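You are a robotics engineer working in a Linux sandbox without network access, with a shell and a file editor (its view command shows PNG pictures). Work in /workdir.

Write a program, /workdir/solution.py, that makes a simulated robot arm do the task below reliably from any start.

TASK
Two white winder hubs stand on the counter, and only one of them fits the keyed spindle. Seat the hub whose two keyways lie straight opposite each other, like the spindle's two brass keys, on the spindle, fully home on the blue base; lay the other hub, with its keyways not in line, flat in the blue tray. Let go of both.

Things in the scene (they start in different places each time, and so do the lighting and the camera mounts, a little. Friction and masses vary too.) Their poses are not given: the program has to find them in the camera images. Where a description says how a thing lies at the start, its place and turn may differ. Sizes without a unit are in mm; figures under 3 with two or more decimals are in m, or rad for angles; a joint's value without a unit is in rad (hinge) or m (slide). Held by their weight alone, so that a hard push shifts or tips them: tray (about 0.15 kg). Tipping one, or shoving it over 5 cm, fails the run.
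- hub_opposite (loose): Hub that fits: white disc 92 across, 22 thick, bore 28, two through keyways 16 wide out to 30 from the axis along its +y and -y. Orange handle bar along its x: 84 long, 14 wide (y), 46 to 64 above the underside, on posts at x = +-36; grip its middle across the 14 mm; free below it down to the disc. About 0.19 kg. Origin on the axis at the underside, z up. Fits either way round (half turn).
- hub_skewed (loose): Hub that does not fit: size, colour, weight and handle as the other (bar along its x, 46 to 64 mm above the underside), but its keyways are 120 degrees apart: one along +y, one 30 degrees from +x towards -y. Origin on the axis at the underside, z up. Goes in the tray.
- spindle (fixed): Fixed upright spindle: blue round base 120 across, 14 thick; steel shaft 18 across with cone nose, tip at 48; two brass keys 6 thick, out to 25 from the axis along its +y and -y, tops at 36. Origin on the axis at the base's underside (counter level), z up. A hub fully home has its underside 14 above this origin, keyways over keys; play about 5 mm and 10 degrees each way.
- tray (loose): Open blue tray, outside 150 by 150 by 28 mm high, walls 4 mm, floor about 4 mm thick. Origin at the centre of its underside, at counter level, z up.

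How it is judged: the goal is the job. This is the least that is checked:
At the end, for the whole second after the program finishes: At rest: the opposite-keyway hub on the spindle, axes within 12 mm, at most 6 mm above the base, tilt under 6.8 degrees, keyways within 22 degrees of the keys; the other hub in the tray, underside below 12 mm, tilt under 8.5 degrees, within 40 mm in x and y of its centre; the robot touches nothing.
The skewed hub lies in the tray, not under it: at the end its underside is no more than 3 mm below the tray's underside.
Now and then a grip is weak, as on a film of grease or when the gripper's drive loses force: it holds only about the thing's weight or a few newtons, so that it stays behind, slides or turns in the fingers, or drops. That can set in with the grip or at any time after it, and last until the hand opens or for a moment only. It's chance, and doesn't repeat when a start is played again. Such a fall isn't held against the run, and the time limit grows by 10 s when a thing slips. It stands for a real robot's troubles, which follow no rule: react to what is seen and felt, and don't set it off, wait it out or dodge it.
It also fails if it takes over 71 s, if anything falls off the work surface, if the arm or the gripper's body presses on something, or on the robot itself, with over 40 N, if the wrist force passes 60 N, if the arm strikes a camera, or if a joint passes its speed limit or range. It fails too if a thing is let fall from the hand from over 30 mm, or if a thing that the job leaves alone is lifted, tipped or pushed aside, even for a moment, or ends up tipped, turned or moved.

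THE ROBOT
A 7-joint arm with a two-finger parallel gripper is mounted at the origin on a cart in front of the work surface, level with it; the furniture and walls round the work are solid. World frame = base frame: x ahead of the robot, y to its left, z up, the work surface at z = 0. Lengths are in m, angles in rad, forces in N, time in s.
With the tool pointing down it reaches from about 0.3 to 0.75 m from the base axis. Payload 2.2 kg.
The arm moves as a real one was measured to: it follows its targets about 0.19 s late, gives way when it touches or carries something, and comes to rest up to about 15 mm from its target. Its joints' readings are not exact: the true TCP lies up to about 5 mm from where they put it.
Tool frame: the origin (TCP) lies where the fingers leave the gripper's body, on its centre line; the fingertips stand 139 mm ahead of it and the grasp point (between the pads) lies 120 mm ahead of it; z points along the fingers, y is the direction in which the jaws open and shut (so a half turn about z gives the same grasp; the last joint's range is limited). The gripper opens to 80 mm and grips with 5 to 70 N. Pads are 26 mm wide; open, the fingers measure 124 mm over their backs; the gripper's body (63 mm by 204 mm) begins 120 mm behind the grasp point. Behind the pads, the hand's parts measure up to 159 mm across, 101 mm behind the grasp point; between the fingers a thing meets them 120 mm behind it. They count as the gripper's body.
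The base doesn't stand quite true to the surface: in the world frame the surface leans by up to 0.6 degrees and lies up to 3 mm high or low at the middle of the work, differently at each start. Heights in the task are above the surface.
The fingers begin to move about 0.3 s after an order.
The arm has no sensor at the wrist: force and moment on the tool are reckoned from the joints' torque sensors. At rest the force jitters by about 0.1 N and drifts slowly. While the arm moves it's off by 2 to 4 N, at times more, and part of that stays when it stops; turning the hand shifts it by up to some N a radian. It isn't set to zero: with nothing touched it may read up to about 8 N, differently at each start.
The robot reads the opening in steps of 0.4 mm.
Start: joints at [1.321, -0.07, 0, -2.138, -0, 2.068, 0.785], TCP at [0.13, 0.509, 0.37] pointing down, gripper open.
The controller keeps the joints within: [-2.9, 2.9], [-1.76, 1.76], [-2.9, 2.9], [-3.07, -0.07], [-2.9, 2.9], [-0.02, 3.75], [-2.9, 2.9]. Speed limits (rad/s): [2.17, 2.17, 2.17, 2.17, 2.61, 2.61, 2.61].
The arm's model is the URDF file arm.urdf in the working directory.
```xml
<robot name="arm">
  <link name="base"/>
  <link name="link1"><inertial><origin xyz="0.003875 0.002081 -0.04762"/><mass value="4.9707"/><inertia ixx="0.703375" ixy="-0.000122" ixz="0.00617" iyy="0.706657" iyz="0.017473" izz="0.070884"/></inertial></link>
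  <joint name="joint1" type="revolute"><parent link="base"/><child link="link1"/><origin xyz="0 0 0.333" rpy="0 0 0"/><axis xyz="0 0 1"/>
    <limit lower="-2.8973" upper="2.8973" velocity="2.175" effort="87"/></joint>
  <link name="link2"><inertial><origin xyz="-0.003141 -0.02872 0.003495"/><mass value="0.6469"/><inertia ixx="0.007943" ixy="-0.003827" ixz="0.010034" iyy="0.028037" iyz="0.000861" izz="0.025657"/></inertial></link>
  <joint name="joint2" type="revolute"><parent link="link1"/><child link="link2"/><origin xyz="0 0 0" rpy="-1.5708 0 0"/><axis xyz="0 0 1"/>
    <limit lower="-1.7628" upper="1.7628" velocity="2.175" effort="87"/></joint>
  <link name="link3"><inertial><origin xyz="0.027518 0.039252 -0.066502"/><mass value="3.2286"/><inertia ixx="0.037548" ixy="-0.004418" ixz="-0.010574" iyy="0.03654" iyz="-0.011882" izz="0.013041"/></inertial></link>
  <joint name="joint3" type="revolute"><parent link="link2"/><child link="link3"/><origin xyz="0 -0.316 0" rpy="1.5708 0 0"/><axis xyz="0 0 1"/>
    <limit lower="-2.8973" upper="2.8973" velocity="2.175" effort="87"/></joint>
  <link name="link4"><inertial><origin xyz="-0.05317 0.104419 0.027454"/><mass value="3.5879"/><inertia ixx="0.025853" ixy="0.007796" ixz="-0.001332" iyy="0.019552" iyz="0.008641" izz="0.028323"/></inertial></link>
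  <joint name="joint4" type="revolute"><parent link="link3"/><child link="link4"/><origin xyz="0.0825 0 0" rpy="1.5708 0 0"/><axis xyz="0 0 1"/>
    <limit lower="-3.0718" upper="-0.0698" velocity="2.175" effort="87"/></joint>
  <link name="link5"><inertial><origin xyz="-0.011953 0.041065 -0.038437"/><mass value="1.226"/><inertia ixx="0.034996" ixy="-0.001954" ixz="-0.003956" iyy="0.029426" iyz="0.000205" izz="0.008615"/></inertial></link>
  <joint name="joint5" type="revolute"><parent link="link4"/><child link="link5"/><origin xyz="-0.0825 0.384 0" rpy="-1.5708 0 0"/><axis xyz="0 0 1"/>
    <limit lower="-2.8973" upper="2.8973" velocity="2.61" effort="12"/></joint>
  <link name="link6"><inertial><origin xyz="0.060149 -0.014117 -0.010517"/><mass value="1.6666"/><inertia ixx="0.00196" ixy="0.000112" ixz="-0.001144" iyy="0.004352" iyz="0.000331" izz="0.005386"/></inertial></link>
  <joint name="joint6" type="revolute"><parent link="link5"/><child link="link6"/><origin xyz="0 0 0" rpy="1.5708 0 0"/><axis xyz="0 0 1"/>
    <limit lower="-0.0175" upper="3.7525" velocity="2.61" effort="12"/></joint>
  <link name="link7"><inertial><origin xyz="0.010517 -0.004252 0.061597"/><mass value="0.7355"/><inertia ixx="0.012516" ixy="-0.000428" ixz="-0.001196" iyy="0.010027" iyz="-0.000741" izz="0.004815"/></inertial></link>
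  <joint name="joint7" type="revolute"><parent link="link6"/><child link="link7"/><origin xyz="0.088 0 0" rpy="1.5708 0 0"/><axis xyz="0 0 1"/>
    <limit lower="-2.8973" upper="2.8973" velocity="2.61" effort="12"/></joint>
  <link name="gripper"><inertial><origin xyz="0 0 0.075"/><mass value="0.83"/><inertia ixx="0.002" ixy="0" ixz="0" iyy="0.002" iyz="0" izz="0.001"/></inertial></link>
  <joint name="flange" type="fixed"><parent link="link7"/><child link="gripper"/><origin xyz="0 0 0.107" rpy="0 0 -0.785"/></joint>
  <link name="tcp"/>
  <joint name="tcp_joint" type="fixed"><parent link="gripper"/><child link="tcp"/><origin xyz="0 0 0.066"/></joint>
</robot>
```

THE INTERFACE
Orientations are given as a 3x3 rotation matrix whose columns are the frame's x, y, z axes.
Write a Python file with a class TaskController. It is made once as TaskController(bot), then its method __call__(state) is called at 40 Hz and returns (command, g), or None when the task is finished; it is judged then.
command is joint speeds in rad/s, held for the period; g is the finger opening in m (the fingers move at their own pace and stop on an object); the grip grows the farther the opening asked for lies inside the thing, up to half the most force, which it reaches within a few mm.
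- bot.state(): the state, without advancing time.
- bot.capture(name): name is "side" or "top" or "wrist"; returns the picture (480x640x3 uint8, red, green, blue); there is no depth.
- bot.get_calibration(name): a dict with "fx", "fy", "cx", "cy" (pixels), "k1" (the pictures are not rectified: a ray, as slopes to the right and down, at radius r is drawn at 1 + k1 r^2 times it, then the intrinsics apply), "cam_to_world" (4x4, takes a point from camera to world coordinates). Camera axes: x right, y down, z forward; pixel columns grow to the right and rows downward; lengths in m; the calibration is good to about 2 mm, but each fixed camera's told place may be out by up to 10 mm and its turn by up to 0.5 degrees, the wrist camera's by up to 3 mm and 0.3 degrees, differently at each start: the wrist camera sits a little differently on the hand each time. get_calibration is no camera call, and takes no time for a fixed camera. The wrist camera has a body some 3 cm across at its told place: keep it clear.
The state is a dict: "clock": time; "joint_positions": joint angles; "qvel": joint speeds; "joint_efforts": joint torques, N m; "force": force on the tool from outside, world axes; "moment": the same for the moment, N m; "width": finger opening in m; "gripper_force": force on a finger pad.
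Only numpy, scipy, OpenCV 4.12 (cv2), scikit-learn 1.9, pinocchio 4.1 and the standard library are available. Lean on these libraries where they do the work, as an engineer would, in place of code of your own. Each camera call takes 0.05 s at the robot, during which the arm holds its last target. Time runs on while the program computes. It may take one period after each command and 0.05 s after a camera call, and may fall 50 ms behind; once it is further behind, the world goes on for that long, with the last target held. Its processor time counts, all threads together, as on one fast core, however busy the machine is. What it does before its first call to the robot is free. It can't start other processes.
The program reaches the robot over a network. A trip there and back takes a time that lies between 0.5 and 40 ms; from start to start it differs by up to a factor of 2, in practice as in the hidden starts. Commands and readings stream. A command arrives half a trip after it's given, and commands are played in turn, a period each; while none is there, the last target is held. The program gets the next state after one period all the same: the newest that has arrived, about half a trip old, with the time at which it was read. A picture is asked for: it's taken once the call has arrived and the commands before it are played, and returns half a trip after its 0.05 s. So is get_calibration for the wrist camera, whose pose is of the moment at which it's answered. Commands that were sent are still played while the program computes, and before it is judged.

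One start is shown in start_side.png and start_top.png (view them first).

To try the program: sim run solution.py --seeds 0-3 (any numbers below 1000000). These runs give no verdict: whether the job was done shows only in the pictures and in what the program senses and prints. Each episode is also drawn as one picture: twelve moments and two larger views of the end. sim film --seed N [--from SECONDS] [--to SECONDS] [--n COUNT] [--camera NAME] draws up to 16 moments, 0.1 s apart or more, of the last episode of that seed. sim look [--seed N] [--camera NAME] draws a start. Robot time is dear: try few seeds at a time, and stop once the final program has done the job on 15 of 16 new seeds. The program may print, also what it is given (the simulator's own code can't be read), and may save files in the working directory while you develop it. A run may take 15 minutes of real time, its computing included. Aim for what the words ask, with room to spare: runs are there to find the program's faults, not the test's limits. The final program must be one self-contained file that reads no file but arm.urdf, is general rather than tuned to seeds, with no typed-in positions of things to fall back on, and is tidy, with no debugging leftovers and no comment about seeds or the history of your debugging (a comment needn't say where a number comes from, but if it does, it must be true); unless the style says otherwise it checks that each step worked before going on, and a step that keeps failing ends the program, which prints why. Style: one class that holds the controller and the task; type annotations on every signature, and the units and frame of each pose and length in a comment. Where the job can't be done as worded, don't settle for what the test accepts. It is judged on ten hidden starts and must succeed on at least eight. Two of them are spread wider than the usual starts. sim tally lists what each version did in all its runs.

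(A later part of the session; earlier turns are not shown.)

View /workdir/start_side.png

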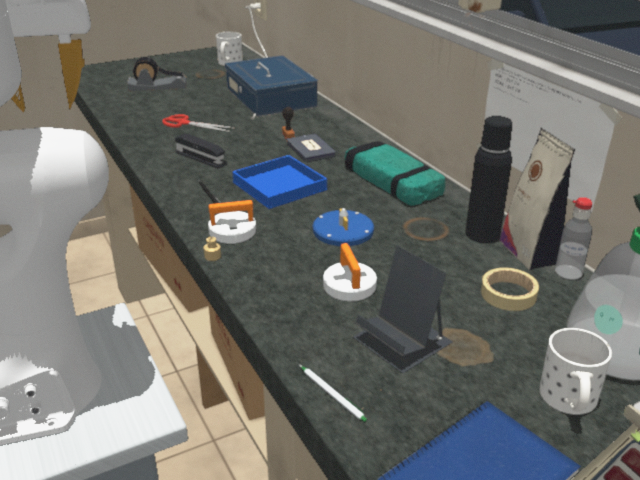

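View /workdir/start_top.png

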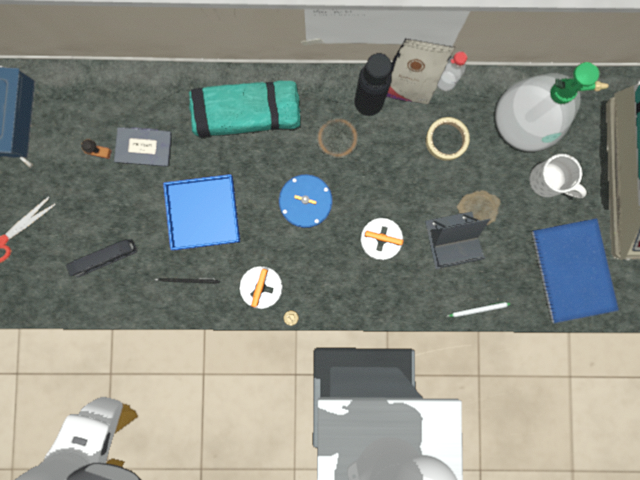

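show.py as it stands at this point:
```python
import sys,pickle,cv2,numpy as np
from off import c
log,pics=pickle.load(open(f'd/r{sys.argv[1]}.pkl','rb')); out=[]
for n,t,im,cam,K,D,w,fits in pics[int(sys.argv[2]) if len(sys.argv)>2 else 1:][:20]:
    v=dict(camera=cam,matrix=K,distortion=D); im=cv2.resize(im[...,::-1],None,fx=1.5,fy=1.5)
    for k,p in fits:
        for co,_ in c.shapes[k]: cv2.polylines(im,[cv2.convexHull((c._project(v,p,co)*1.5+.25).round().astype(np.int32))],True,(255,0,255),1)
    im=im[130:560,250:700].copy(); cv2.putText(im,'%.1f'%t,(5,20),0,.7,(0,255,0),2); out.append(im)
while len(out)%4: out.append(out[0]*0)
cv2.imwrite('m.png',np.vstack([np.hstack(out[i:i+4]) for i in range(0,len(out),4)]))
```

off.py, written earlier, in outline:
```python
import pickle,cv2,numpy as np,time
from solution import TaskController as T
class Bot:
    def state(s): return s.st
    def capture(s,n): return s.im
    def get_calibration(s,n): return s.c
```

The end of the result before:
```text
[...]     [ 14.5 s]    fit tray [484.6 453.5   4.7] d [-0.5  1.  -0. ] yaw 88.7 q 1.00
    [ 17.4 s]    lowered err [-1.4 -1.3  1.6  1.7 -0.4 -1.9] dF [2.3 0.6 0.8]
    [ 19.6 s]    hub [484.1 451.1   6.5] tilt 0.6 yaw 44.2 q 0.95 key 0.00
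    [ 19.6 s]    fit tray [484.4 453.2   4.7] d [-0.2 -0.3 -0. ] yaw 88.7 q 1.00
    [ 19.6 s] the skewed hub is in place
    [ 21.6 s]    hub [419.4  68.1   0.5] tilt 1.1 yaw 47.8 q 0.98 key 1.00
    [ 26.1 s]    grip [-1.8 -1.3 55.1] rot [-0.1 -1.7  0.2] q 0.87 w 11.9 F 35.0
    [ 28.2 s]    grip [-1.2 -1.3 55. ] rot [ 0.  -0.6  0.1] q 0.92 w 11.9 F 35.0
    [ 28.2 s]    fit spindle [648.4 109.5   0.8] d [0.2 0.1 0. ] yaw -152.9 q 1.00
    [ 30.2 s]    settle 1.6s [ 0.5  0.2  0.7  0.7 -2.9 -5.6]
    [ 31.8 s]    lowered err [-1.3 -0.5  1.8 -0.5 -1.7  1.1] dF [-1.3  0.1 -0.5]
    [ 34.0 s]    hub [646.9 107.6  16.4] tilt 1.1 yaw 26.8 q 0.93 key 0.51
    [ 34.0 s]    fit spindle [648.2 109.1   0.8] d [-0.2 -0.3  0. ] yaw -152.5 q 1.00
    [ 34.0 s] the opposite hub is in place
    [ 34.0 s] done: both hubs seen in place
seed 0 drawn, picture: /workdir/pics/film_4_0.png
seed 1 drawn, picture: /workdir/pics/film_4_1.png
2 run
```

```bash
cd /workdir; python3 show.py 91327456; cat > tr.py <<'E'
import sys,pickle,numpy as np
np.set_printoptions(precision=1,suppress=True,linewidth=220,floatmode='fixed')
log,pics=pickle.load(open(f'd/r{sys.argv[1]}.pkl','rb'))
for st,r,m,t,g in log[::int(sys.argv[4])]:
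    if float(sys.argv[2])<st['clock']<float(sys.argv[3]): print('%.2f'%st['clock'],r[:3]*1e3,'e',(m-r)*1e3,'t',t*1e3,'F',st['force'],'%.1f %.1f'%(st['width']*1e3,st['gripper_force']))
E
python3 tr.py 91327456 21.5 33 4
```

View /workdir/m.png

View /workdir/pics/film_4_0.png

```text
21.60 [487.1 262.5 170.0] e [  37.3   70.0   -3.6  -12.1   17.6 -286.6] t [-1.3 -1.7  1.7 -2.2  0.0 -0.2] F [ 1.0  4.8 -6.9] 39.9 0.0
21.70 [473.3 230.5 170.0] e [  41.6   72.7   -3.7  -13.3   19.5 -303.5] t [-1.0 -1.4  1.4 -1.8  0.0 -0.2] F [-0.1  4.3 -6.5] 39.9 0.0
21.80 [460.1 200.3 170.0] e [  42.9   70.5   -3.3  -14.3   21.7 -303.9] t [-0.8 -1.1  1.1 -1.5  0.0 -0.1] F [-0.6  4.0 -6.3] 39.9 0.0
21.90 [448.5 173.4 170.0] e [  41.0   63.8   -2.5  -14.3   24.1 -287.6] t [-0.7 -0.9  0.9 -1.2  0.0 -0.1] F [-2.3  4.2 -6.2] 39.9 0.0
22.00 [439.0 151.4 170.0] e [  36.1   53.9   -1.8  -12.7   26.4 -256.1] t [-0.6 -0.8  0.8 -1.0  0.0 -0.1] F [-3.0  2.0 -7.0] 39.9 0.0
22.10 [432.0 135.2 170.0] e [  28.9   41.9   -1.4   -9.9   28.2 -212.4] t [-0.5 -0.6  0.6 -0.8  0.0 -0.1] F [-4.8  1.0 -6.5] 39.9 0.0
22.20 [427.6 125.0 170.0] e [  20.7   29.2   -1.1   -6.8   28.7 -161.2] t [-0.4 -0.5  0.5 -0.6  0.0 -0.1] F [-6.1  2.5 -8.0] 39.9 0.0
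22.30 [425.5 120.2 170.0] e [  12.6   17.2   -1.0   -4.1   28.0 -109.1] t [-0.3 -0.4  0.4 -0.5  0.0 -0.0] F [-3.4  0.3 -5.8] 39.9 0.0
22.40 [425.0 119.1 170.0] e [  5.9   7.2  -0.9  -1.9  26.4 -64.7] t [-1.2 -0.7  0.6  0.0 -6.0  9.1] F [-6.3  2.1 -6.1] 39.9 0.0
22.50 [425.0 119.1 170.0] e [  1.9   1.4  -0.9  -0.3  23.3 -34.7] t [-1.4 -0.8  0.7  0.2 -8.0 12.0] F [-5.0  0.6 -6.6] 39.9 0.0
22.60 [425.0 119.1 170.0] e [ -0.2  -0.1  -1.0   0.5  18.5 -15.9] t [-1.4 -0.8  0.7  0.2 -8.0 12.0] F [-5.8  0.3 -6.8] 39.9 0.0
22.70 [425.0 119.1 170.0] e [-1.5  0.5 -1.3  0.2 16.0 -6.9] t [-1.4 -0.8  0.7  0.2 -8.0 12.0] F [-4.9  0.2 -8.2] 39.9 0.0
22.80 [425.0 119.1 170.0] e [-2.1  1.3 -1.5 -0.3 15.1 -2.6] t [-1.4 -0.8  0.7  0.2 -8.0 12.0] F [-4.3  2.0 -7.5] 39.9 0.0
22.95 [423.8 120.1 164.9] e [-1.0  0.7  3.4 -0.7 14.6 -0.8] t [ -0.8  -1.3   1.1   0.3 -12.4  12.3] F [-4.8  1.9 -6.7] 39.9 0.0
23.05 [418.9 124.4 143.6] e [ 4.3 -3.6 24.5 -0.7 12.8 -2.0] t [ -0.2  -1.8   1.1   0.4 -16.5  12.3] F [-5.3  0.4 -5.8] 39.9 0.0
23.15 [412.8 129.7 117.4] e [10.2 -8.2 46.8  0.8  4.1 -2.2] t [  0.2  -2.3   1.1   0.1 -18.8  12.2] F [-4.5  1.1 -6.8] 39.9 0.0
23.25 [409.8 132.3 104.2] e [10.2 -9.2 46.5  2.5 -7.4  3.0] t [  0.1  -2.3   1.1  -0.8 -17.7  11.1] F [-5.9  0.2 -4.9] 39.9 0.0
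23.35 [409.6 132.5 103.4] e [ 4.0 -7.7 25.9  1.6 -9.7 11.1] t [ -0.3  -1.2   1.1  -1.6 -14.7   8.2] F [-6.2  1.2 -7.1] 39.9 0.0
23.45 [409.6 132.5 103.4] e [-2.4 -6.6  7.7 -1.6 -1.0 14.7] t [  0.1   0.6  -0.8  -1.5 -13.3   3.9] F [-7.1  2.1 -7.8] 39.9 0.0
23.55 [409.6 132.5 103.4] e [-4.5 -5.3 -0.8 -3.7  5.8 14.1] t [  1.3   2.4  -1.3  -0.6 -14.4  -0.4] F [-4.8  0.2 -6.7] 39.9 0.0
23.65 [409.6 132.5 103.4] e [-4.3 -3.8 -3.3 -3.5  5.1 11.2] t [  2.6   3.7  -0.5   0.5 -16.1  -4.2] F [-6.4 -1.7 -6.8] 39.9 0.0
23.75 [409.6 132.5 103.4] e [-3.6 -2.4 -3.1 -2.6  2.2  7.8] t [  3.8   4.6   0.4   1.4 -17.1  -6.9] F [-6.6 -0.6 -7.2] 39.9 0.0
23.85 [409.6 132.5 103.4] e [-2.6 -1.2 -2.2 -1.7 -0.4  4.7] t [  4.7   5.1   1.2   2.0 -17.3  -8.6] F [-5.4 -0.1 -7.8] 39.9 0.0
23.95 [409.6 132.5 103.4] e [-1.2 -0.2 -1.0 -0.8 -3.2  2.3] t [  5.2   5.2   1.6   2.4 -16.6  -9.5] F [-6.1  1.4 -8.2] 39.9 0.0
24.05 [409.6 132.5 100.8] e [ 0.1  0.4  2.5 -0.1 -5.6  0.6] t [  5.3   5.2   1.6   2.5 -15.2  -9.9] F [-4.8  0.7 -9.4] 39.9 0.0
24.15 [409.6 132.5  92.1] e [ 0.7  0.6 11.7  0.3 -6.8 -0.2] t [  5.1   5.0   1.6   2.4 -13.2  -9.9] F [-4.3  0.6 -8.4] 39.9 0.0
24.25 [409.6 132.5  79.2] e [ 0.7  0.6 23.7  0.1 -6.1 -0.4] t [  4.9   4.8   1.6   2.4 -11.3  -9.8] F [-3.9  0.7 -7.1] 39.9 0.0
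24.35 [409.6 132.5  67.0] e [ 1.6  0.9 31.5  0.4 -6.9 -0.4] t [ 4.6  4.5  1.6  2.3 -9.4 -9.7] F [-3.4 -0.6 -5.7] 39.9 0.0
24.45 [409.6 132.6  59.8] e [ 2.4  1.2 29.2  0.3 -6.6 -0.4] t [ 3.9  4.2  1.6  2.2 -7.3 -9.6] F [-7.6  0.1 -7.0] 39.9 0.0
24.55 [409.6 132.6  58.4] e [ 2.0  1.1 18.2 -1.0 -2.4 -0.3] t [ 3.2  3.9  1.6  2.3 -6.0 -9.5] F [-5.9  3.7 -6.4] 39.9 0.0
24.65 [409.6 132.6  58.4] e [ 0.9  0.7  7.5 -3.1  4.3 -0.3] t [ 2.8  3.6 -0.0  3.0 -6.6 -9.4] F [-7.3  1.2 -6.0] 39.9 0.0
24.75 [409.6 132.6  58.4] e [-0.0  0.4  1.4 -4.5  8.8 -0.3] t [ 2.7  3.4 -0.9  4.2 -8.8 -9.3] F [-8.5  1.8 -7.4] 39.9 0.0
24.85 [409.6 132.6  58.4] e [ 0.2  0.5 -0.7 -4.5  8.5 -0.3] t [  2.8   3.4  -1.0   4.9 -10.2  -9.3] F [-6.8  1.3 -6.8] 39.9 0.0
24.95 [409.6 132.6  58.4] e [ 0.9  0.7 -0.7 -3.6  5.9 -0.3] t [  2.8   3.4  -1.0   4.9 -10.2  -9.3] F [-6.8  1.4 -6.7] 39.9 0.0
25.05 [409.6 132.6  58.4] e [ 1.4  0.9 -0.6 -3.1  4.5 -0.3] t [  2.8   3.4  -1.0   4.9 -10.2  -9.3] F [-6.2  0.7 -6.9] 39.9 0.0
25.15 [409.6 132.6  58.4] e [ 1.5  0.9 -0.6 -3.0  4.1 -0.3] t [  2.8   3.4  -1.0   4.9 -10.2  -9.3] F [-6.0  1.0 -7.3] 39.2 0.0
25.25 [409.6 132.6  58.4] e [ 1.5  0.9 -0.6 -3.0  4.0 -0.3] t [  2.8   3.4  -1.0   4.9 -10.2  -9.3] F [-6.2  0.8 -7.4] 31.5 0.0
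25.35 [409.6 132.6  58.4] e [ 1.5  0.9 -0.5 -3.0  4.0 -0.3] t [  2.8   3.4  -1.0   4.9 -10.2  -9.3] F [-6.3  0.9 -7.4] 21.9 0.0
25.45 [409.6 132.6  58.4] e [ 1.5  0.9 -0.6 -2.9  3.8 -0.3] t [  2.8   3.4  -1.0   4.9 -10.2  -9.3] F [-6.1  1.4 -7.6] 11.9 24.0
25.55 [409.6 132.6  58.4] e [ 1.5  0.9 -0.6 -2.9  3.8 -0.3] t [  2.8   3.4  -1.0   4.9 -10.2  -9.3] F [-6.5  1.4 -6.9] 11.9 35.0
25.65 [409.6 132.6  58.5] e [ 1.5  0.9 -0.7 -2.9  3.8 -0.3] t [  2.5   3.2  -0.9   5.4 -10.7  -9.2] F [-6.4  1.5 -6.8] 11.9 35.0
25.75 [409.6 132.6  61.6] e [ 1.5  0.9 -3.8 -2.9  3.8 -0.3] t [  2.1   3.0  -0.7   6.2 -11.9  -9.1] F [-6.4  1.4 -6.7] 11.9 35.0
25.85 [409.6 132.6  70.3] e [  1.5   0.9 -12.5  -2.7   3.7  -0.3] t [  1.6   2.7  -0.7   7.1 -13.0  -9.0] F [-6.5  1.4 -6.7] 11.9 35.0
25.95 [409.6 132.6  84.3] e [  1.6   1.0 -26.3  -2.3   3.2  -0.3] t [  1.1   2.4  -0.7   8.0 -14.1  -8.9] F [-6.0  0.6 -8.8] 11.9 35.0
26.05 [409.6 132.6 100.9] e [  3.1   1.4 -40.2  -0.2  -2.4  -0.3] t [  0.4   2.1  -0.7   8.5 -14.2  -8.8] F [-5.6  1.5 -8.1] 11.9 35.0
26.15 [409.6 132.6 116.6] e [  4.0   1.7 -48.0   1.5  -6.9  -0.3] t [ -0.7   1.6  -0.7   8.3 -12.6  -8.7] F [ -6.1  -0.2 -10.8] 11.9 35.0
26.25 [409.6 132.6 128.2] e [  3.6   1.6 -45.9   1.8  -7.3  -0.3] t [ -1.8   1.1  -0.7   8.0 -10.5  -8.6] F [-5.9  0.6 -9.6] 11.9 35.0
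26.35 [409.6 132.6 134.0] e [  3.2   1.4 -34.7   2.5  -9.1  -0.4] t [-2.8  0.6 -0.7  7.5 -8.0 -8.5] F [-5.0  0.3 -9.4] 11.9 35.0
26.45 [409.6 132.6 135.0] e [  2.3   1.1 -20.3   3.5 -12.6  -0.4] t [-3.7  0.3 -0.7  6.6 -4.7 -8.4] F [-4.8  0.5 -8.2] 11.9 35.0
26.55 [409.6 132.6 135.0] e [  0.8   0.6 -10.1   4.3 -15.0  -0.4] t [-3.7  0.3 -0.7  6.6 -4.7 -8.4] F [-6.4  1.3 -8.3] 11.9 35.0
26.65 [409.6 132.6 135.0] e [ -0.2   0.3  -5.8   4.3 -15.1  -0.4] t [-3.7  0.3 -0.7  6.6 -4.7 -8.4] F [-6.7 -0.0 -9.6] 11.9 35.0
26.75 [409.6 132.6 135.0] e [ -0.7   0.1  -5.5   3.9 -13.8  -0.4] t [-3.7  0.3 -0.7  6.6 -4.7 -8.4] F [ -5.9  -0.5 -10.3] 11.9 35.0
26.90 [410.2 132.6 135.0] e [ -1.6  -0.0  -5.6   3.5 -12.5  -0.9] t [-3.4  0.3  1.0  5.5 -0.8 -8.3] F [-6.1 -1.0 -9.9] 11.9 35.0
27.00 [413.6 132.6 135.0] e [ -5.4  -0.2  -5.8   3.0 -11.2  -3.8] t [-3.0  0.3  2.7  4.6  2.7 -8.2] F [-6.1  0.1 -9.3] 11.9 35.0
27.10 [421.7 132.5 135.0] e [-14.2  -0.3  -5.9   2.2  -8.6 -10.8] t [-2.4  0.4  4.5  3.8  5.6 -8.0] F [ -4.8   0.1 -10.5] 11.9 35.0
27.20 [435.0 131.9 135.0] e [-26.5   0.6  -4.2   1.7  -7.2 -22.5] t [-1.9  0.3  3.6  3.1  4.6 -6.5] F [-6.3  1.1 -9.8] 11.9 35.0
27.30 [453.2 130.1 135.0] e [-39.1   3.6  -0.9   2.8  -9.9 -36.8] t [-1.6  0.2  3.0  2.5  3.7 -5.3] F [ -5.7   0.4 -11.1] 11.9 35.0
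27.40 [475.1 126.1 135.0] e [-50.2   8.2   2.1   4.7 -14.9 -47.5] t [-1.3  0.2  2.4  2.1  3.0 -4.3] F [-5.2  2.9 -8.0] 11.9 35.0
27.50 [499.1 119.3 135.0] e [-58.2  13.7   3.8   6.0 -18.8 -55.8] t [-1.0  0.2  2.0  1.7  2.5 -3.5] F [-6.8  2.8 -8.6] 11.9 35.0
27.60 [523.5 109.3 135.0] e [-62.2  19.7   4.3   6.0 -20.8 -61.7] t [-0.8  0.1  1.6  1.4  2.0 -2.9] F [-7.0  2.9 -9.8] 11.9 35.0
27.70 [546.7  96.4 135.0] e [-62.0  25.7   3.9   5.0 -21.2 -64.9] t [-0.7  0.1  1.3  1.1  1.6 -2.3] F [-5.8  1.5 -8.3] 11.9 35.0
27.80 [567.4  81.6 135.0] e [-58.0  30.4   2.7   3.3 -20.6 -65.0] t [-0.6  0.1  1.1  0.9  1.3 -1.9] F [-7.7  0.5 -8.2] 11.9 35.0
27.90 [584.6  66.4 135.0] e [-51.2  32.7   1.1   1.2 -19.2 -62.2] t [-0.5  0.1  0.9  0.7  1.1 -1.5] F [-5.5  1.1 -8.9] 11.9 35.0
28.00 [598.0  52.4 135.0] e [-42.7  31.5  -0.6  -0.6 -17.3 -56.6] t [-0.4  0.1  0.7  0.6  0.9 -1.3] F [-6.2  1.1 -8.8] 11.9 35.0
28.10 [607.5  41.3 135.0] e [-33.5  26.6  -2.3  -2.2 -15.4 -49.1] t [-0.3  0.0  0.6  0.5  0.7 -1.0] F [-5.3  0.3 -7.2] 11.9 35.0
28.20 [613.3  33.9 135.0] e [-24.4  18.8  -3.7  -3.4 -13.6 -40.3] t [-0.2  0.0  0.5  0.4  0.6 -0.8] F [ -6.3  -0.7 -10.2] 11.9 35.0
28.30 [616.0  30.3 135.0] e [-16.2   9.9  -4.7  -4.3 -12.1 -31.4] t [0.4 0.1 0.8 0.7 1.4 0.7] F [-5.1  0.2 -8.7] 11.9 35.0
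28.40 [616.6  29.5 135.0] e [ -9.6   2.3  -5.5  -4.8 -10.7 -23.4] t [2.4 0.7 2.3 2.1 4.8 6.5] F [-4.9 -0.1 -8.0] 11.9 35.0
28.50 [616.6  29.4 135.0] e [ -5.3  -1.8  -5.5  -5.3  -7.7 -15.6] t [2.9 0.8 2.7 2.4 5.5 7.8] F [-5.6 -1.2 -8.6] 11.9 35.0
28.60 [616.6  29.4 135.0] e [-2.6 -2.3 -4.4 -5.5 -5.0 -9.2] t [2.9 0.8 2.7 2.4 5.5 7.8] F [-5.3 -0.3 -9.7] 11.9 35.0
28.70 [616.6  29.4 135.0] e [-1.0 -1.2 -3.4 -5.0 -4.4 -5.9] t [2.9 0.8 2.7 2.4 5.5 7.8] F [-5.0  1.2 -8.9] 11.9 35.0
28.80 [616.6  29.4 135.0] e [-0.6 -0.2 -2.8 -4.6 -4.1 -4.3] t [2.9 0.9 3.0 2.8 5.8 8.2] F [-5.5  1.8 -8.6] 11.9 35.0
28.96 [616.8  29.1 132.1] e [-0.9  0.4  0.1 -5.8 -6.5 -3.3] t [3.1 0.8 3.8 4.1 6.9 9.2] F [-6.5  1.2 -8.8] 11.9 35.0
29.06 [617.4  28.4 125.2] e [ -1.6   1.2   7.0  -9.1 -12.4  -1.7] t [ 3.3  0.8  4.0  5.5  7.8 10.1] F [-6.7  1.1 -8.8] 11.9 35.0
29.16 [617.8  27.8 119.9] e [ -2.3   1.5  10.9 -11.9 -14.5   0.6] t [ 3.6  0.7  4.0  7.0  8.3 10.5] F [-6.9 -0.8 -7.6] 11.9 35.0
29.26 [617.8  27.7 119.1] e [ -2.4   0.6   7.5 -12.5  -9.5   2.4] t [ 4.1  0.7  4.0  9.5  9.2 10.2] F [-6.0 -0.4 -8.8] 11.9 35.0
29.36 [617.8  27.7 119.1] e [ -2.2  -0.7   2.1 -11.4  -2.4   2.9] t [ 4.8  0.9  3.5 12.7  9.9  9.4] F [-6.5 -0.6 -8.3] 11.9 35.0
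29.46 [617.8  27.7 119.1] e [-1.4 -1.6 -1.8 -9.2  2.1  2.6] t [ 5.3  1.3  3.6 15.8  9.7  8.6] F [ -6.1  -0.9 -10.1] 11.9 35.0
29.56 [617.8  27.7 119.1] e [-0.1 -1.8 -3.5 -6.4  3.1  1.9] t [ 5.5  1.8  4.6 18.0  8.8  7.9] F [-7.9 -0.0 -9.0] 11.9 35.0
29.66 [617.8  27.7 119.1] e [ 1.2 -1.5 -3.3 -3.7  1.8  1.2] t [ 5.2  2.3  5.6 19.4  8.1  7.5] F [-6.5 -0.9 -9.8] 11.9 35.0
29.76 [617.8  27.7 119.1] e [ 2.1 -1.0 -2.3 -1.4  0.3  0.6] t [ 4.7  2.7  6.4 20.1  7.8  7.2] F [-6.5  0.4 -9.1] 11.9 35.0
29.86 [617.8  27.7 119.1] e [ 2.7 -0.6 -1.5  0.1 -0.5  0.0] t [ 3.9  2.9  6.9 20.2  7.9  7.2] F [-6.6  0.8 -8.7] 11.9 35.0
29.96 [617.8  27.7 119.1] e [ 2.9 -0.4 -1.2  1.0 -0.6 -0.4] t [ 3.1  3.0  7.3 20.0  8.1  7.2] F [-7.3  1.1 -8.5] 11.9 35.0
30.06 [617.8  27.7 119.1] e [ 2.8 -0.3 -1.3  1.3 -0.2 -0.4] t [ 2.2  3.1  7.7 19.6  8.2  7.4] F [-6.8  0.4 -8.7] 11.9 35.0
30.16 [617.8  27.7 119.1] e [ 2.7 -0.1 -1.3  1.4  0.3 -0.3] t [ 1.4  3.2  8.1 19.2  8.1  7.5] F [-6.5  0.7 -8.3] 11.9 35.0
30.26 [617.8  27.7 119.1] e [ 2.6 -0.0 -1.3  1.4  0.6 -0.1] t [ 0.6  3.2  8.5 18.8  8.0  7.5] F [-6.6  0.9 -8.2] 11.9 35.0
30.36 [617.8  27.7 119.1] e [ 2.5  0.1 -1.4  1.5  0.9  0.1] t [-0.1  3.2  8.9 18.4  7.8  7.5] F [-6.2  0.6 -8.5] 11.9 35.0
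30.46 [617.8  27.7 119.1] e [ 2.5  0.2 -1.4  1.5  0.9  0.2] t [-0.9  3.1  9.3 17.9  7.5  7.5] F [-5.9  0.5 -8.4] 11.9 35.0
30.56 [617.8  27.7 119.1] e [ 2.4  0.2 -1.4  1.5  1.0  0.3] t [-1.6  3.0  9.7 17.5  7.2  7.4] F [-6.0  0.4 -8.4] 11.9 35.0
30.66 [617.8  27.7 119.1] e [ 2.4  0.3 -1.4  1.6  1.0  0.3] t [-2.3  3.0 10.1 17.0  6.9  7.3] F [-5.8  0.4 -8.2] 11.9 35.0
30.76 [617.8  27.7 119.1] e [ 2.4  0.3 -1.4  1.6  1.0  0.4] t [-3.1  2.9 10.5 16.5  6.6  7.2] F [-5.9  0.5 -8.1] 11.9 35.0
30.86 [617.8  27.7 119.1] e [ 2.5  0.3 -1.3  1.6  0.9  0.4] t [-3.8  2.8 10.9 16.1  6.3  7.1] F [-5.8  0.5 -8.0] 11.9 35.0
30.96 [617.8  27.7 119.1] e [ 2.4  0.3 -1.0  1.6  0.8  0.4] t [-4.5  2.7 11.3 15.6  6.1  7.0] F [-6.5  0.1 -8.0] 11.9 35.0
31.06 [617.8  27.7 119.1] e [ 2.4  0.3 -0.4  1.6  0.6  0.4] t [-5.3  2.6 11.5 15.1  5.9  6.8] F [-5.9 -0.4 -8.2] 11.9 35.0
31.16 [617.8  27.7 119.1] e [2.4 0.3 0.2 1.7 0.2 0.4] t [-6.0  2.5 11.5 14.6  5.8  6.7] F [-5.8 -0.2 -7.7] 11.9 35.0
31.26 [617.8  27.7 119.1] e [2.1 0.3 0.6 1.7 0.0 0.4] t [-6.7  2.4 11.4 14.1  5.8  6.6] F [-4.9 -0.4 -8.8] 11.9 35.0
31.36 [617.8  27.7 118.7] e [1.4 0.3 1.2 1.7 0.5 0.4] t [-7.2  2.3 11.4 13.6  5.7  6.5] F [-5.1 -0.5 -8.4] 11.9 35.0
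31.46 [617.8  27.7 117.0] e [0.6 0.3 2.8 1.7 1.4 0.4] t [-7.5  2.2 11.4 13.1  5.4  6.3] F [-5.9 -0.3 -8.4] 11.9 35.0
31.56 [617.8  27.7 113.5] e [-0.4  0.2  5.9  1.6  2.7  0.4] t [-7.4  2.1 11.4 12.6  4.7  6.2] F [-6.6 -0.4 -8.1] 11.9 35.0
31.66 [617.8  27.7 108.4] e [-1.7  0.2  9.9  1.5  5.3  0.4] t [-7.1  2.1 11.4 12.1  3.5  6.1] F [-6.3 -0.9 -7.4] 11.9 35.0
31.76 [617.8  27.7 101.8] e [-3.8  0.1 14.6  1.4  9.6  0.4] t [-6.2  2.0 11.4 11.7  1.1  6.0] F [-6.9 -0.2 -8.3] 11.9 35.0
31.86 [617.8  27.7  94.5] e [-6.7 -0.0 19.4  1.1 15.7  0.4] t [-4.6  2.0 11.4 11.3 -2.9  5.9] F [-4.8 -1.1 -7.7] 11.9 35.0
31.96 [617.8  27.7  87.1] e [-9.0 -0.1 23.4  1.0 18.5  0.3] t [-2.1  2.0 11.4 11.0 -8.3  5.8] F [-5.7 -0.5 -8.2] 11.9 35.0
32.06 [617.8  27.7  80.3] e [-9.0 -0.1 25.2  0.9 15.6  0.3] t [  0.7   2.1  11.4  10.7 -13.4   5.7] F [-6.9  0.1 -7.3] 11.9 35.0
32.16 [617.8  27.7  74.8] e [-7.5 -0.1 24.0  0.8 10.4  0.2] t [  3.1   2.1  11.4  10.5 -17.2   5.6] F [-6.9 -1.1 -7.2] 11.9 35.0
32.26 [617.8  27.7  88.9] e [-4.5 -0.1  5.0  0.9  2.9 -0.1] t [  4.1   2.1  11.4  10.4 -18.3   5.6] F [-5.8  0.0 -6.9] 11.9 35.0
32.36 [617.8  27.7  88.9] e [-3.6 -0.0  2.8  0.9  0.7 -0.0] t [  4.1   2.1  11.4  10.4 -18.3   5.6] F [-8.0  0.9 -8.5] 11.9 35.0
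32.46 [617.8  27.7  88.9] e [-3.4 -0.0  2.8  0.9  0.5  0.0] t [  4.1   2.1  11.4  10.4 -18.3   5.6] F [-7.3  0.5 -8.6] 11.9 35.0
32.56 [617.8  27.7  88.9] e [-2.5  0.0  3.5  1.0 -1.2  0.0] t [  4.1   2.1  11.4  10.4 -18.3   5.6] F [-7.2 -1.0 -8.5] 11.9 35.0
32.66 [617.8  27.7  91.6] e [-2.1  0.1  1.2  1.0 -2.1  0.0] t [  4.7   2.1  10.3  10.1 -17.8   5.6] F [-6.9 -2.3 -8.0] 11.9 35.0
32.76 [617.8  27.7 103.5] e [ -1.8   0.1 -10.6   1.0  -2.6   0.0] t [  5.3   2.1  10.0   9.8 -17.1   5.6] F [-7.7 -1.9 -7.1] 11.9 35.0
32.86 [617.8  27.7 120.4] e [ -0.1   0.1 -25.9   1.2  -6.0   0.1] t [  5.6   2.0  10.0   9.4 -15.8   5.5] F [-9.8 -0.9 -8.8] 11.9 35.0
32.96 [617.8  27.7 132.3] e [  4.0   0.4 -32.0   1.6 -13.7   0.2] t [  4.9   2.0  10.0   9.0 -12.5   5.5] F [-6.6 -1.3 -9.1] 11.9 35.0
```

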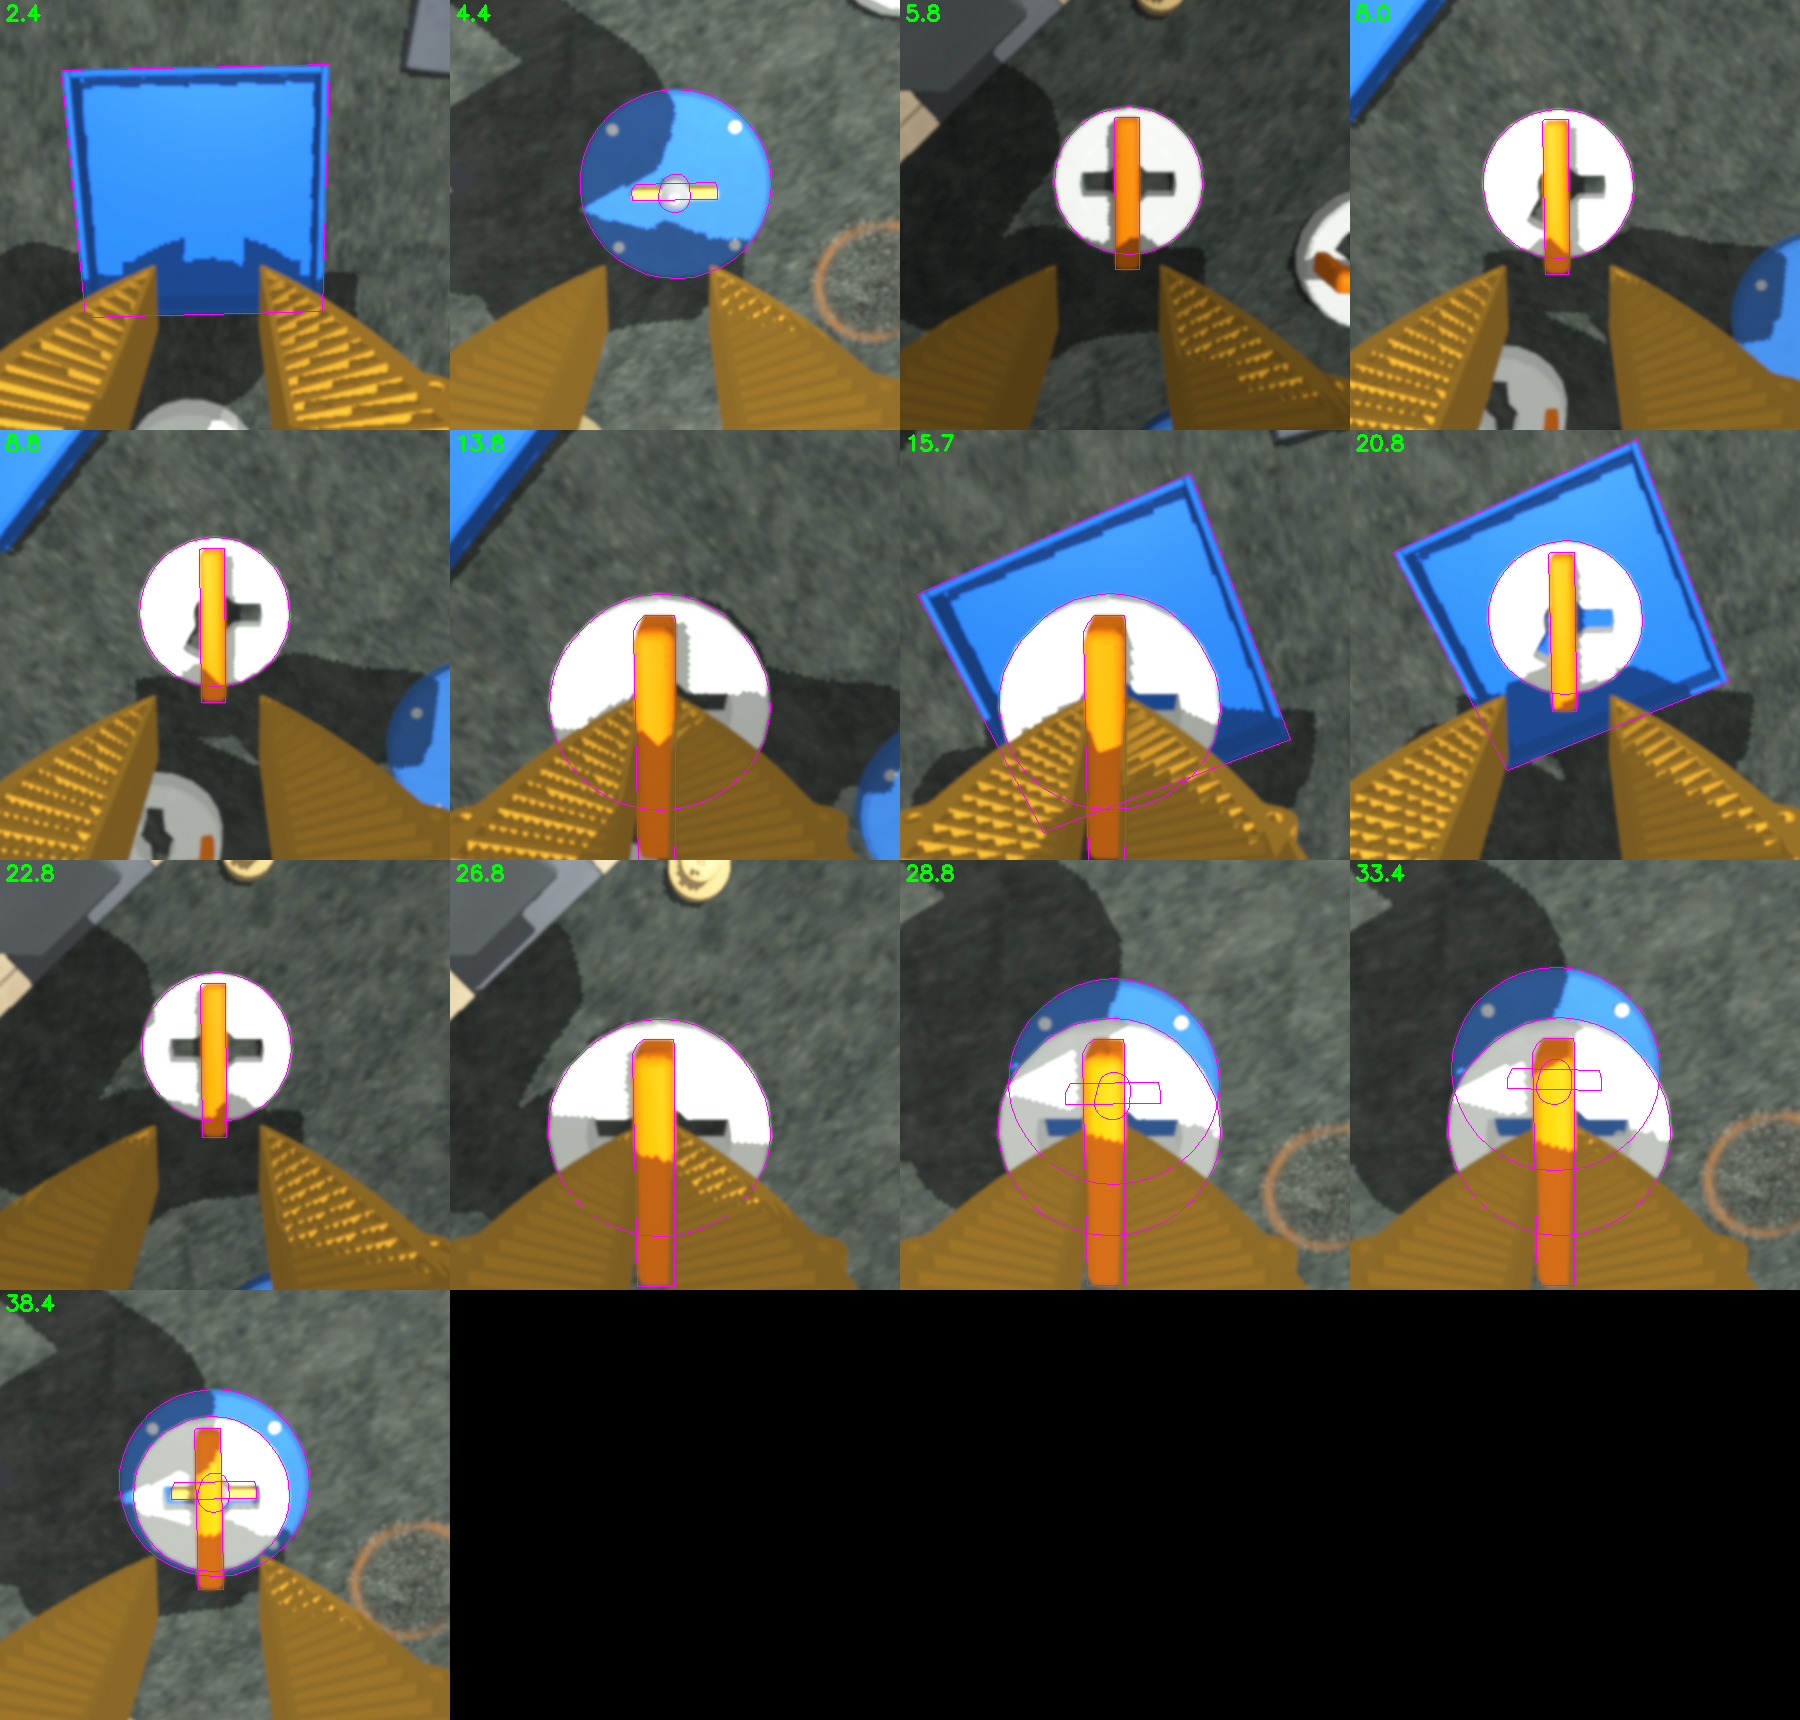

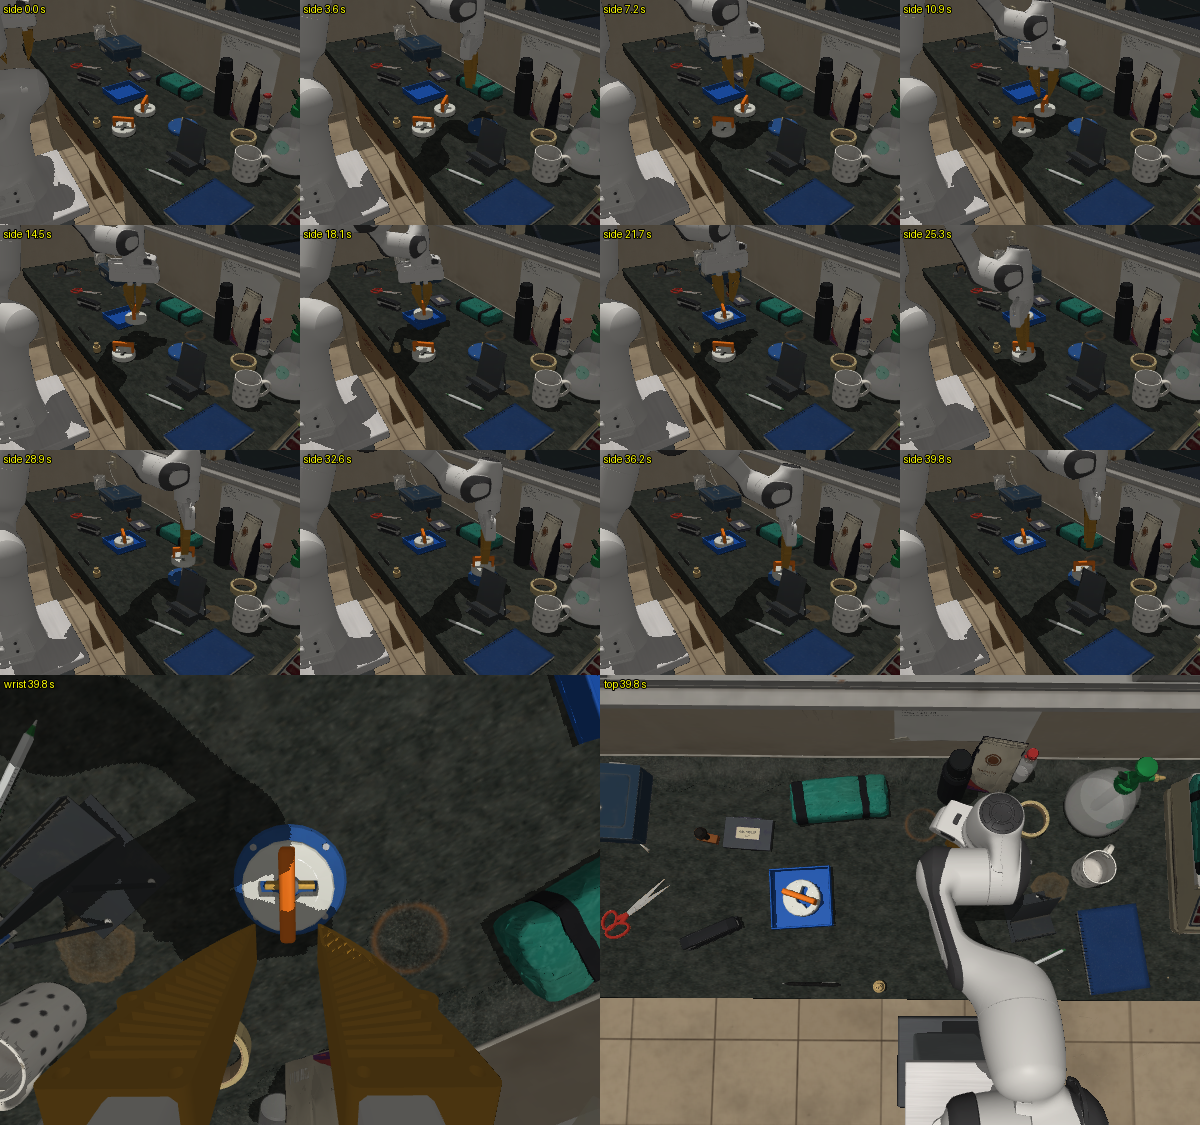

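```bash
cd /workdir; cat > ident.py <<'E'
import pickle,numpy as np,pinocchio as pin
from scipy.optimize import least_squares
from scipy.signal import savgol_filter
from off import c
np.set_printoptions(precision=2,suppress=True,linewidth=200)
m,d,f=c.model,c.data,c.tcp
l1,_=pickle.load(open('d/p1.pkl','rb')); l2,_=pickle.load(open('d/r91327456.pkl','rb'))
A=[(s['clock'],s['joint_positions'],s['qvel'],q) for s,q,g in l1]
B=[]; c.joints=np.array(l2[0][0]['joint_positions'])
for s,r,me,t,g in l2:
    c.joints=c._solve_joints(c._pose(r+t))
    if s['clock']<11.5 or 20<s['clock']<25: B.append((s['clock'],s['joint_positions'],s['qvel'],c.joints.copy()))
def prep(L,delay):
    t,q,v,qt=[np.array(x) for x in zip(*L)]
    qt=np.column_stack([np.interp(t-delay,t,x) for x in qt.T]); v=savgol_filter(v,5,2,axis=0); a=savgol_filter(v,7,2,deriv=1,delta=.025,axis=0)
    J=np.array([pin.computeFrameJacobian(m,d,x,f,pin.LOCAL_WORLD_ALIGNED) for x in q])
    I=np.array([pin.rnea(m,d,x,y,z)-pin.computeGeneralizedGravity(m,d,x) for x,y,z in zip(q,v,a)])
    return qt-q,v,a,J,I,t
for name,L,off in (('A',A,-.025),('B',B,0)):
  for delay in (0.0,.025,.05,.075,.1):
    e,v,a,J,I,t=prep(L,delay+off)
    ok=(np.abs(v)>.02)&np.r_[np.diff(t)<.1,False][:,None]
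    def tau(p,e=e,v=v):
        Kq,Dq,Kx,Dx=p[:7],p[7:14],np.repeat(p[14:16],3),np.repeat(p[16:18],3)
        return Kq*e-Dq*v+np.einsum('nij,ni->nj',J,Kx*np.einsum('nij,nj->ni',J,e)-Dx*np.einsum('nij,nj->ni',J,v))
    p0=np.r_[40,30,50,25,35,25,10,4,6,5,5,3,2,1,750,15,37,2,np.ones(7)*.7,np.zeros(7),.1]
    def res(p): return np.r_[(tau(p)-p[18:25]*np.sign(v)-p[25:32]-I-p[32]*a)[ok],(p[:7]-p0[:7])*3,(p-p0)/(np.abs(p0)+1)*.1]
    r=least_squares(res,p0,loss='soft_l1',f_scale=.2); p=r.x
    print(name,delay,'cost %.1f'%r.cost,'K',p[:7],'D',p[7:14],'x',p[14:18],'\n    f',p[18:25],'b',p[25:32],p[32:],ok.sum(0))
E
python3 ident.py
```

```text
A 0.0 cost 25.5 K [40.   29.97 50.   12.34 35.   24.99 10.03] D [8.93 7.38 9.02 4.02 3.   4.73 2.21] x [135.5    5.52  19.19   1.1 ] 
    f [0.87 0.89 0.28 0.39 0.7  0.69 0.23] b [-0.23 -0.4   0.05  0.3   0.   -0.01  0.03] [0.32] [207 255  22 255   0 211 229]
A 0.025 cost 20.6 K [40.   29.99 50.   14.5  35.   25.   10.02] D [8.13 6.9  7.44 4.46 3.   3.94 1.96] x [176.6    7.48  23.04   1.38] 
    f [0.82 0.91 0.4  0.41 0.7  0.72 0.25] b [-0.17 -0.49  0.06  0.37  0.    0.02  0.02] [0.26] [207 255  22 255   0 211 229]
A 0.05 cost 15.5 K [40.   30.01 50.   21.05 35.   25.01 10.02] D [7.31 6.43 6.32 5.82 3.   3.03 1.7 ] x [231.12  10.16  26.78   1.69] 
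    f [0.79 0.96 0.51 0.52 0.7  0.76 0.27] b [-0.12 -0.61  0.08  0.46 -0.    0.06  0.01] [0.2] [207 255  22 255   0 211 229]
A 0.075 cost 9.9 K [40.   30.   50.   24.93 35.   25.02 10.01] D [6.41 5.97 6.03 6.36 3.   1.96 1.42] x [301.56  12.9   30.09   1.89] 
    f [0.75 1.03 0.57 0.63 0.7  0.78 0.3 ] b [-0.05 -0.73  0.14  0.55 -0.    0.11  0.  ] [0.13] [207 255  22 255   0 211 229]
A 0.1 cost 8.4 K [40.01 30.   50.   24.97 35.   25.02 10.  ] D [5.26 5.51 8.48 5.99 3.   0.82 1.13] x [379.33  15.69  31.46   1.96] 
    f [0.7  1.1  0.47 0.68 0.7  0.8  0.33] b [ 0.04 -0.85  0.28  0.65 -0.    0.15 -0.01] [0.03] [207 255  22 255   0 211 229]
B 0.0 cost 69.4 K [39.99 28.36 50.01  8.49 35.   24.9  10.02] D [8.75 6.77 2.6  2.89 3.   3.95 2.15] x [152.19   5.96  22.18   1.18] 
    f [0.83 0.96 0.83 0.33 0.7  0.75 0.29] b [-0.27 -0.39 -0.01  0.24  0.   -0.03  0.01] [0.27] [297 391 173 390   0 397 348]
B 0.025 cost 55.3 K [40.   29.87 50.01  9.8  35.   24.98 10.03] D [8.01 6.74 3.25 3.19 3.   3.61 1.94] x [191.61   8.32  25.27   1.51] 
    f [0.79 0.99 0.82 0.36 0.7  0.76 0.29] b [-0.2  -0.48  0.02  0.28  0.   -0.03  0.01] [0.22] [297 391 173 390   0 397 348]
B 0.05 cost 42.2 K [40.01 29.95 50.01 12.36 35.   25.02 10.03] D [7.23 6.34 3.53 3.75 3.   3.28 1.71] x [240.88  10.81  28.04   1.75] 
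    f [0.75 1.01 0.82 0.42 0.7  0.76 0.29] b [-0.12 -0.56  0.06  0.34  0.   -0.03  0.01] [0.17] [297 391 173 390   0 397 348]
B 0.075 cost 30.9 K [40.01 29.97 50.   17.8  35.   25.05 10.02] D [6.39 5.89 3.52 4.85 3.   2.89 1.46] x [300.74  12.74  29.9    1.81] 
    f [0.73 1.04 0.84 0.53 0.7  0.74 0.29] b [-0.04 -0.65  0.1   0.4   0.   -0.01  0.01] [0.11] [297 391 173 390   0 397 348]
B 0.1 cost 27.9 K [40.01 30.   50.   24.94 35.   25.07 10.01] D [5.39 5.49 2.79 6.01 3.   2.33 1.18] x [367.18  15.5   29.89   1.89] 
    f [0.72 1.07 0.87 0.67 0.7  0.75 0.32] b [ 0.04 -0.72  0.16  0.48  0.    0.01 -0.  ] [0.03] [297 391 173 390   0 397 348]
```

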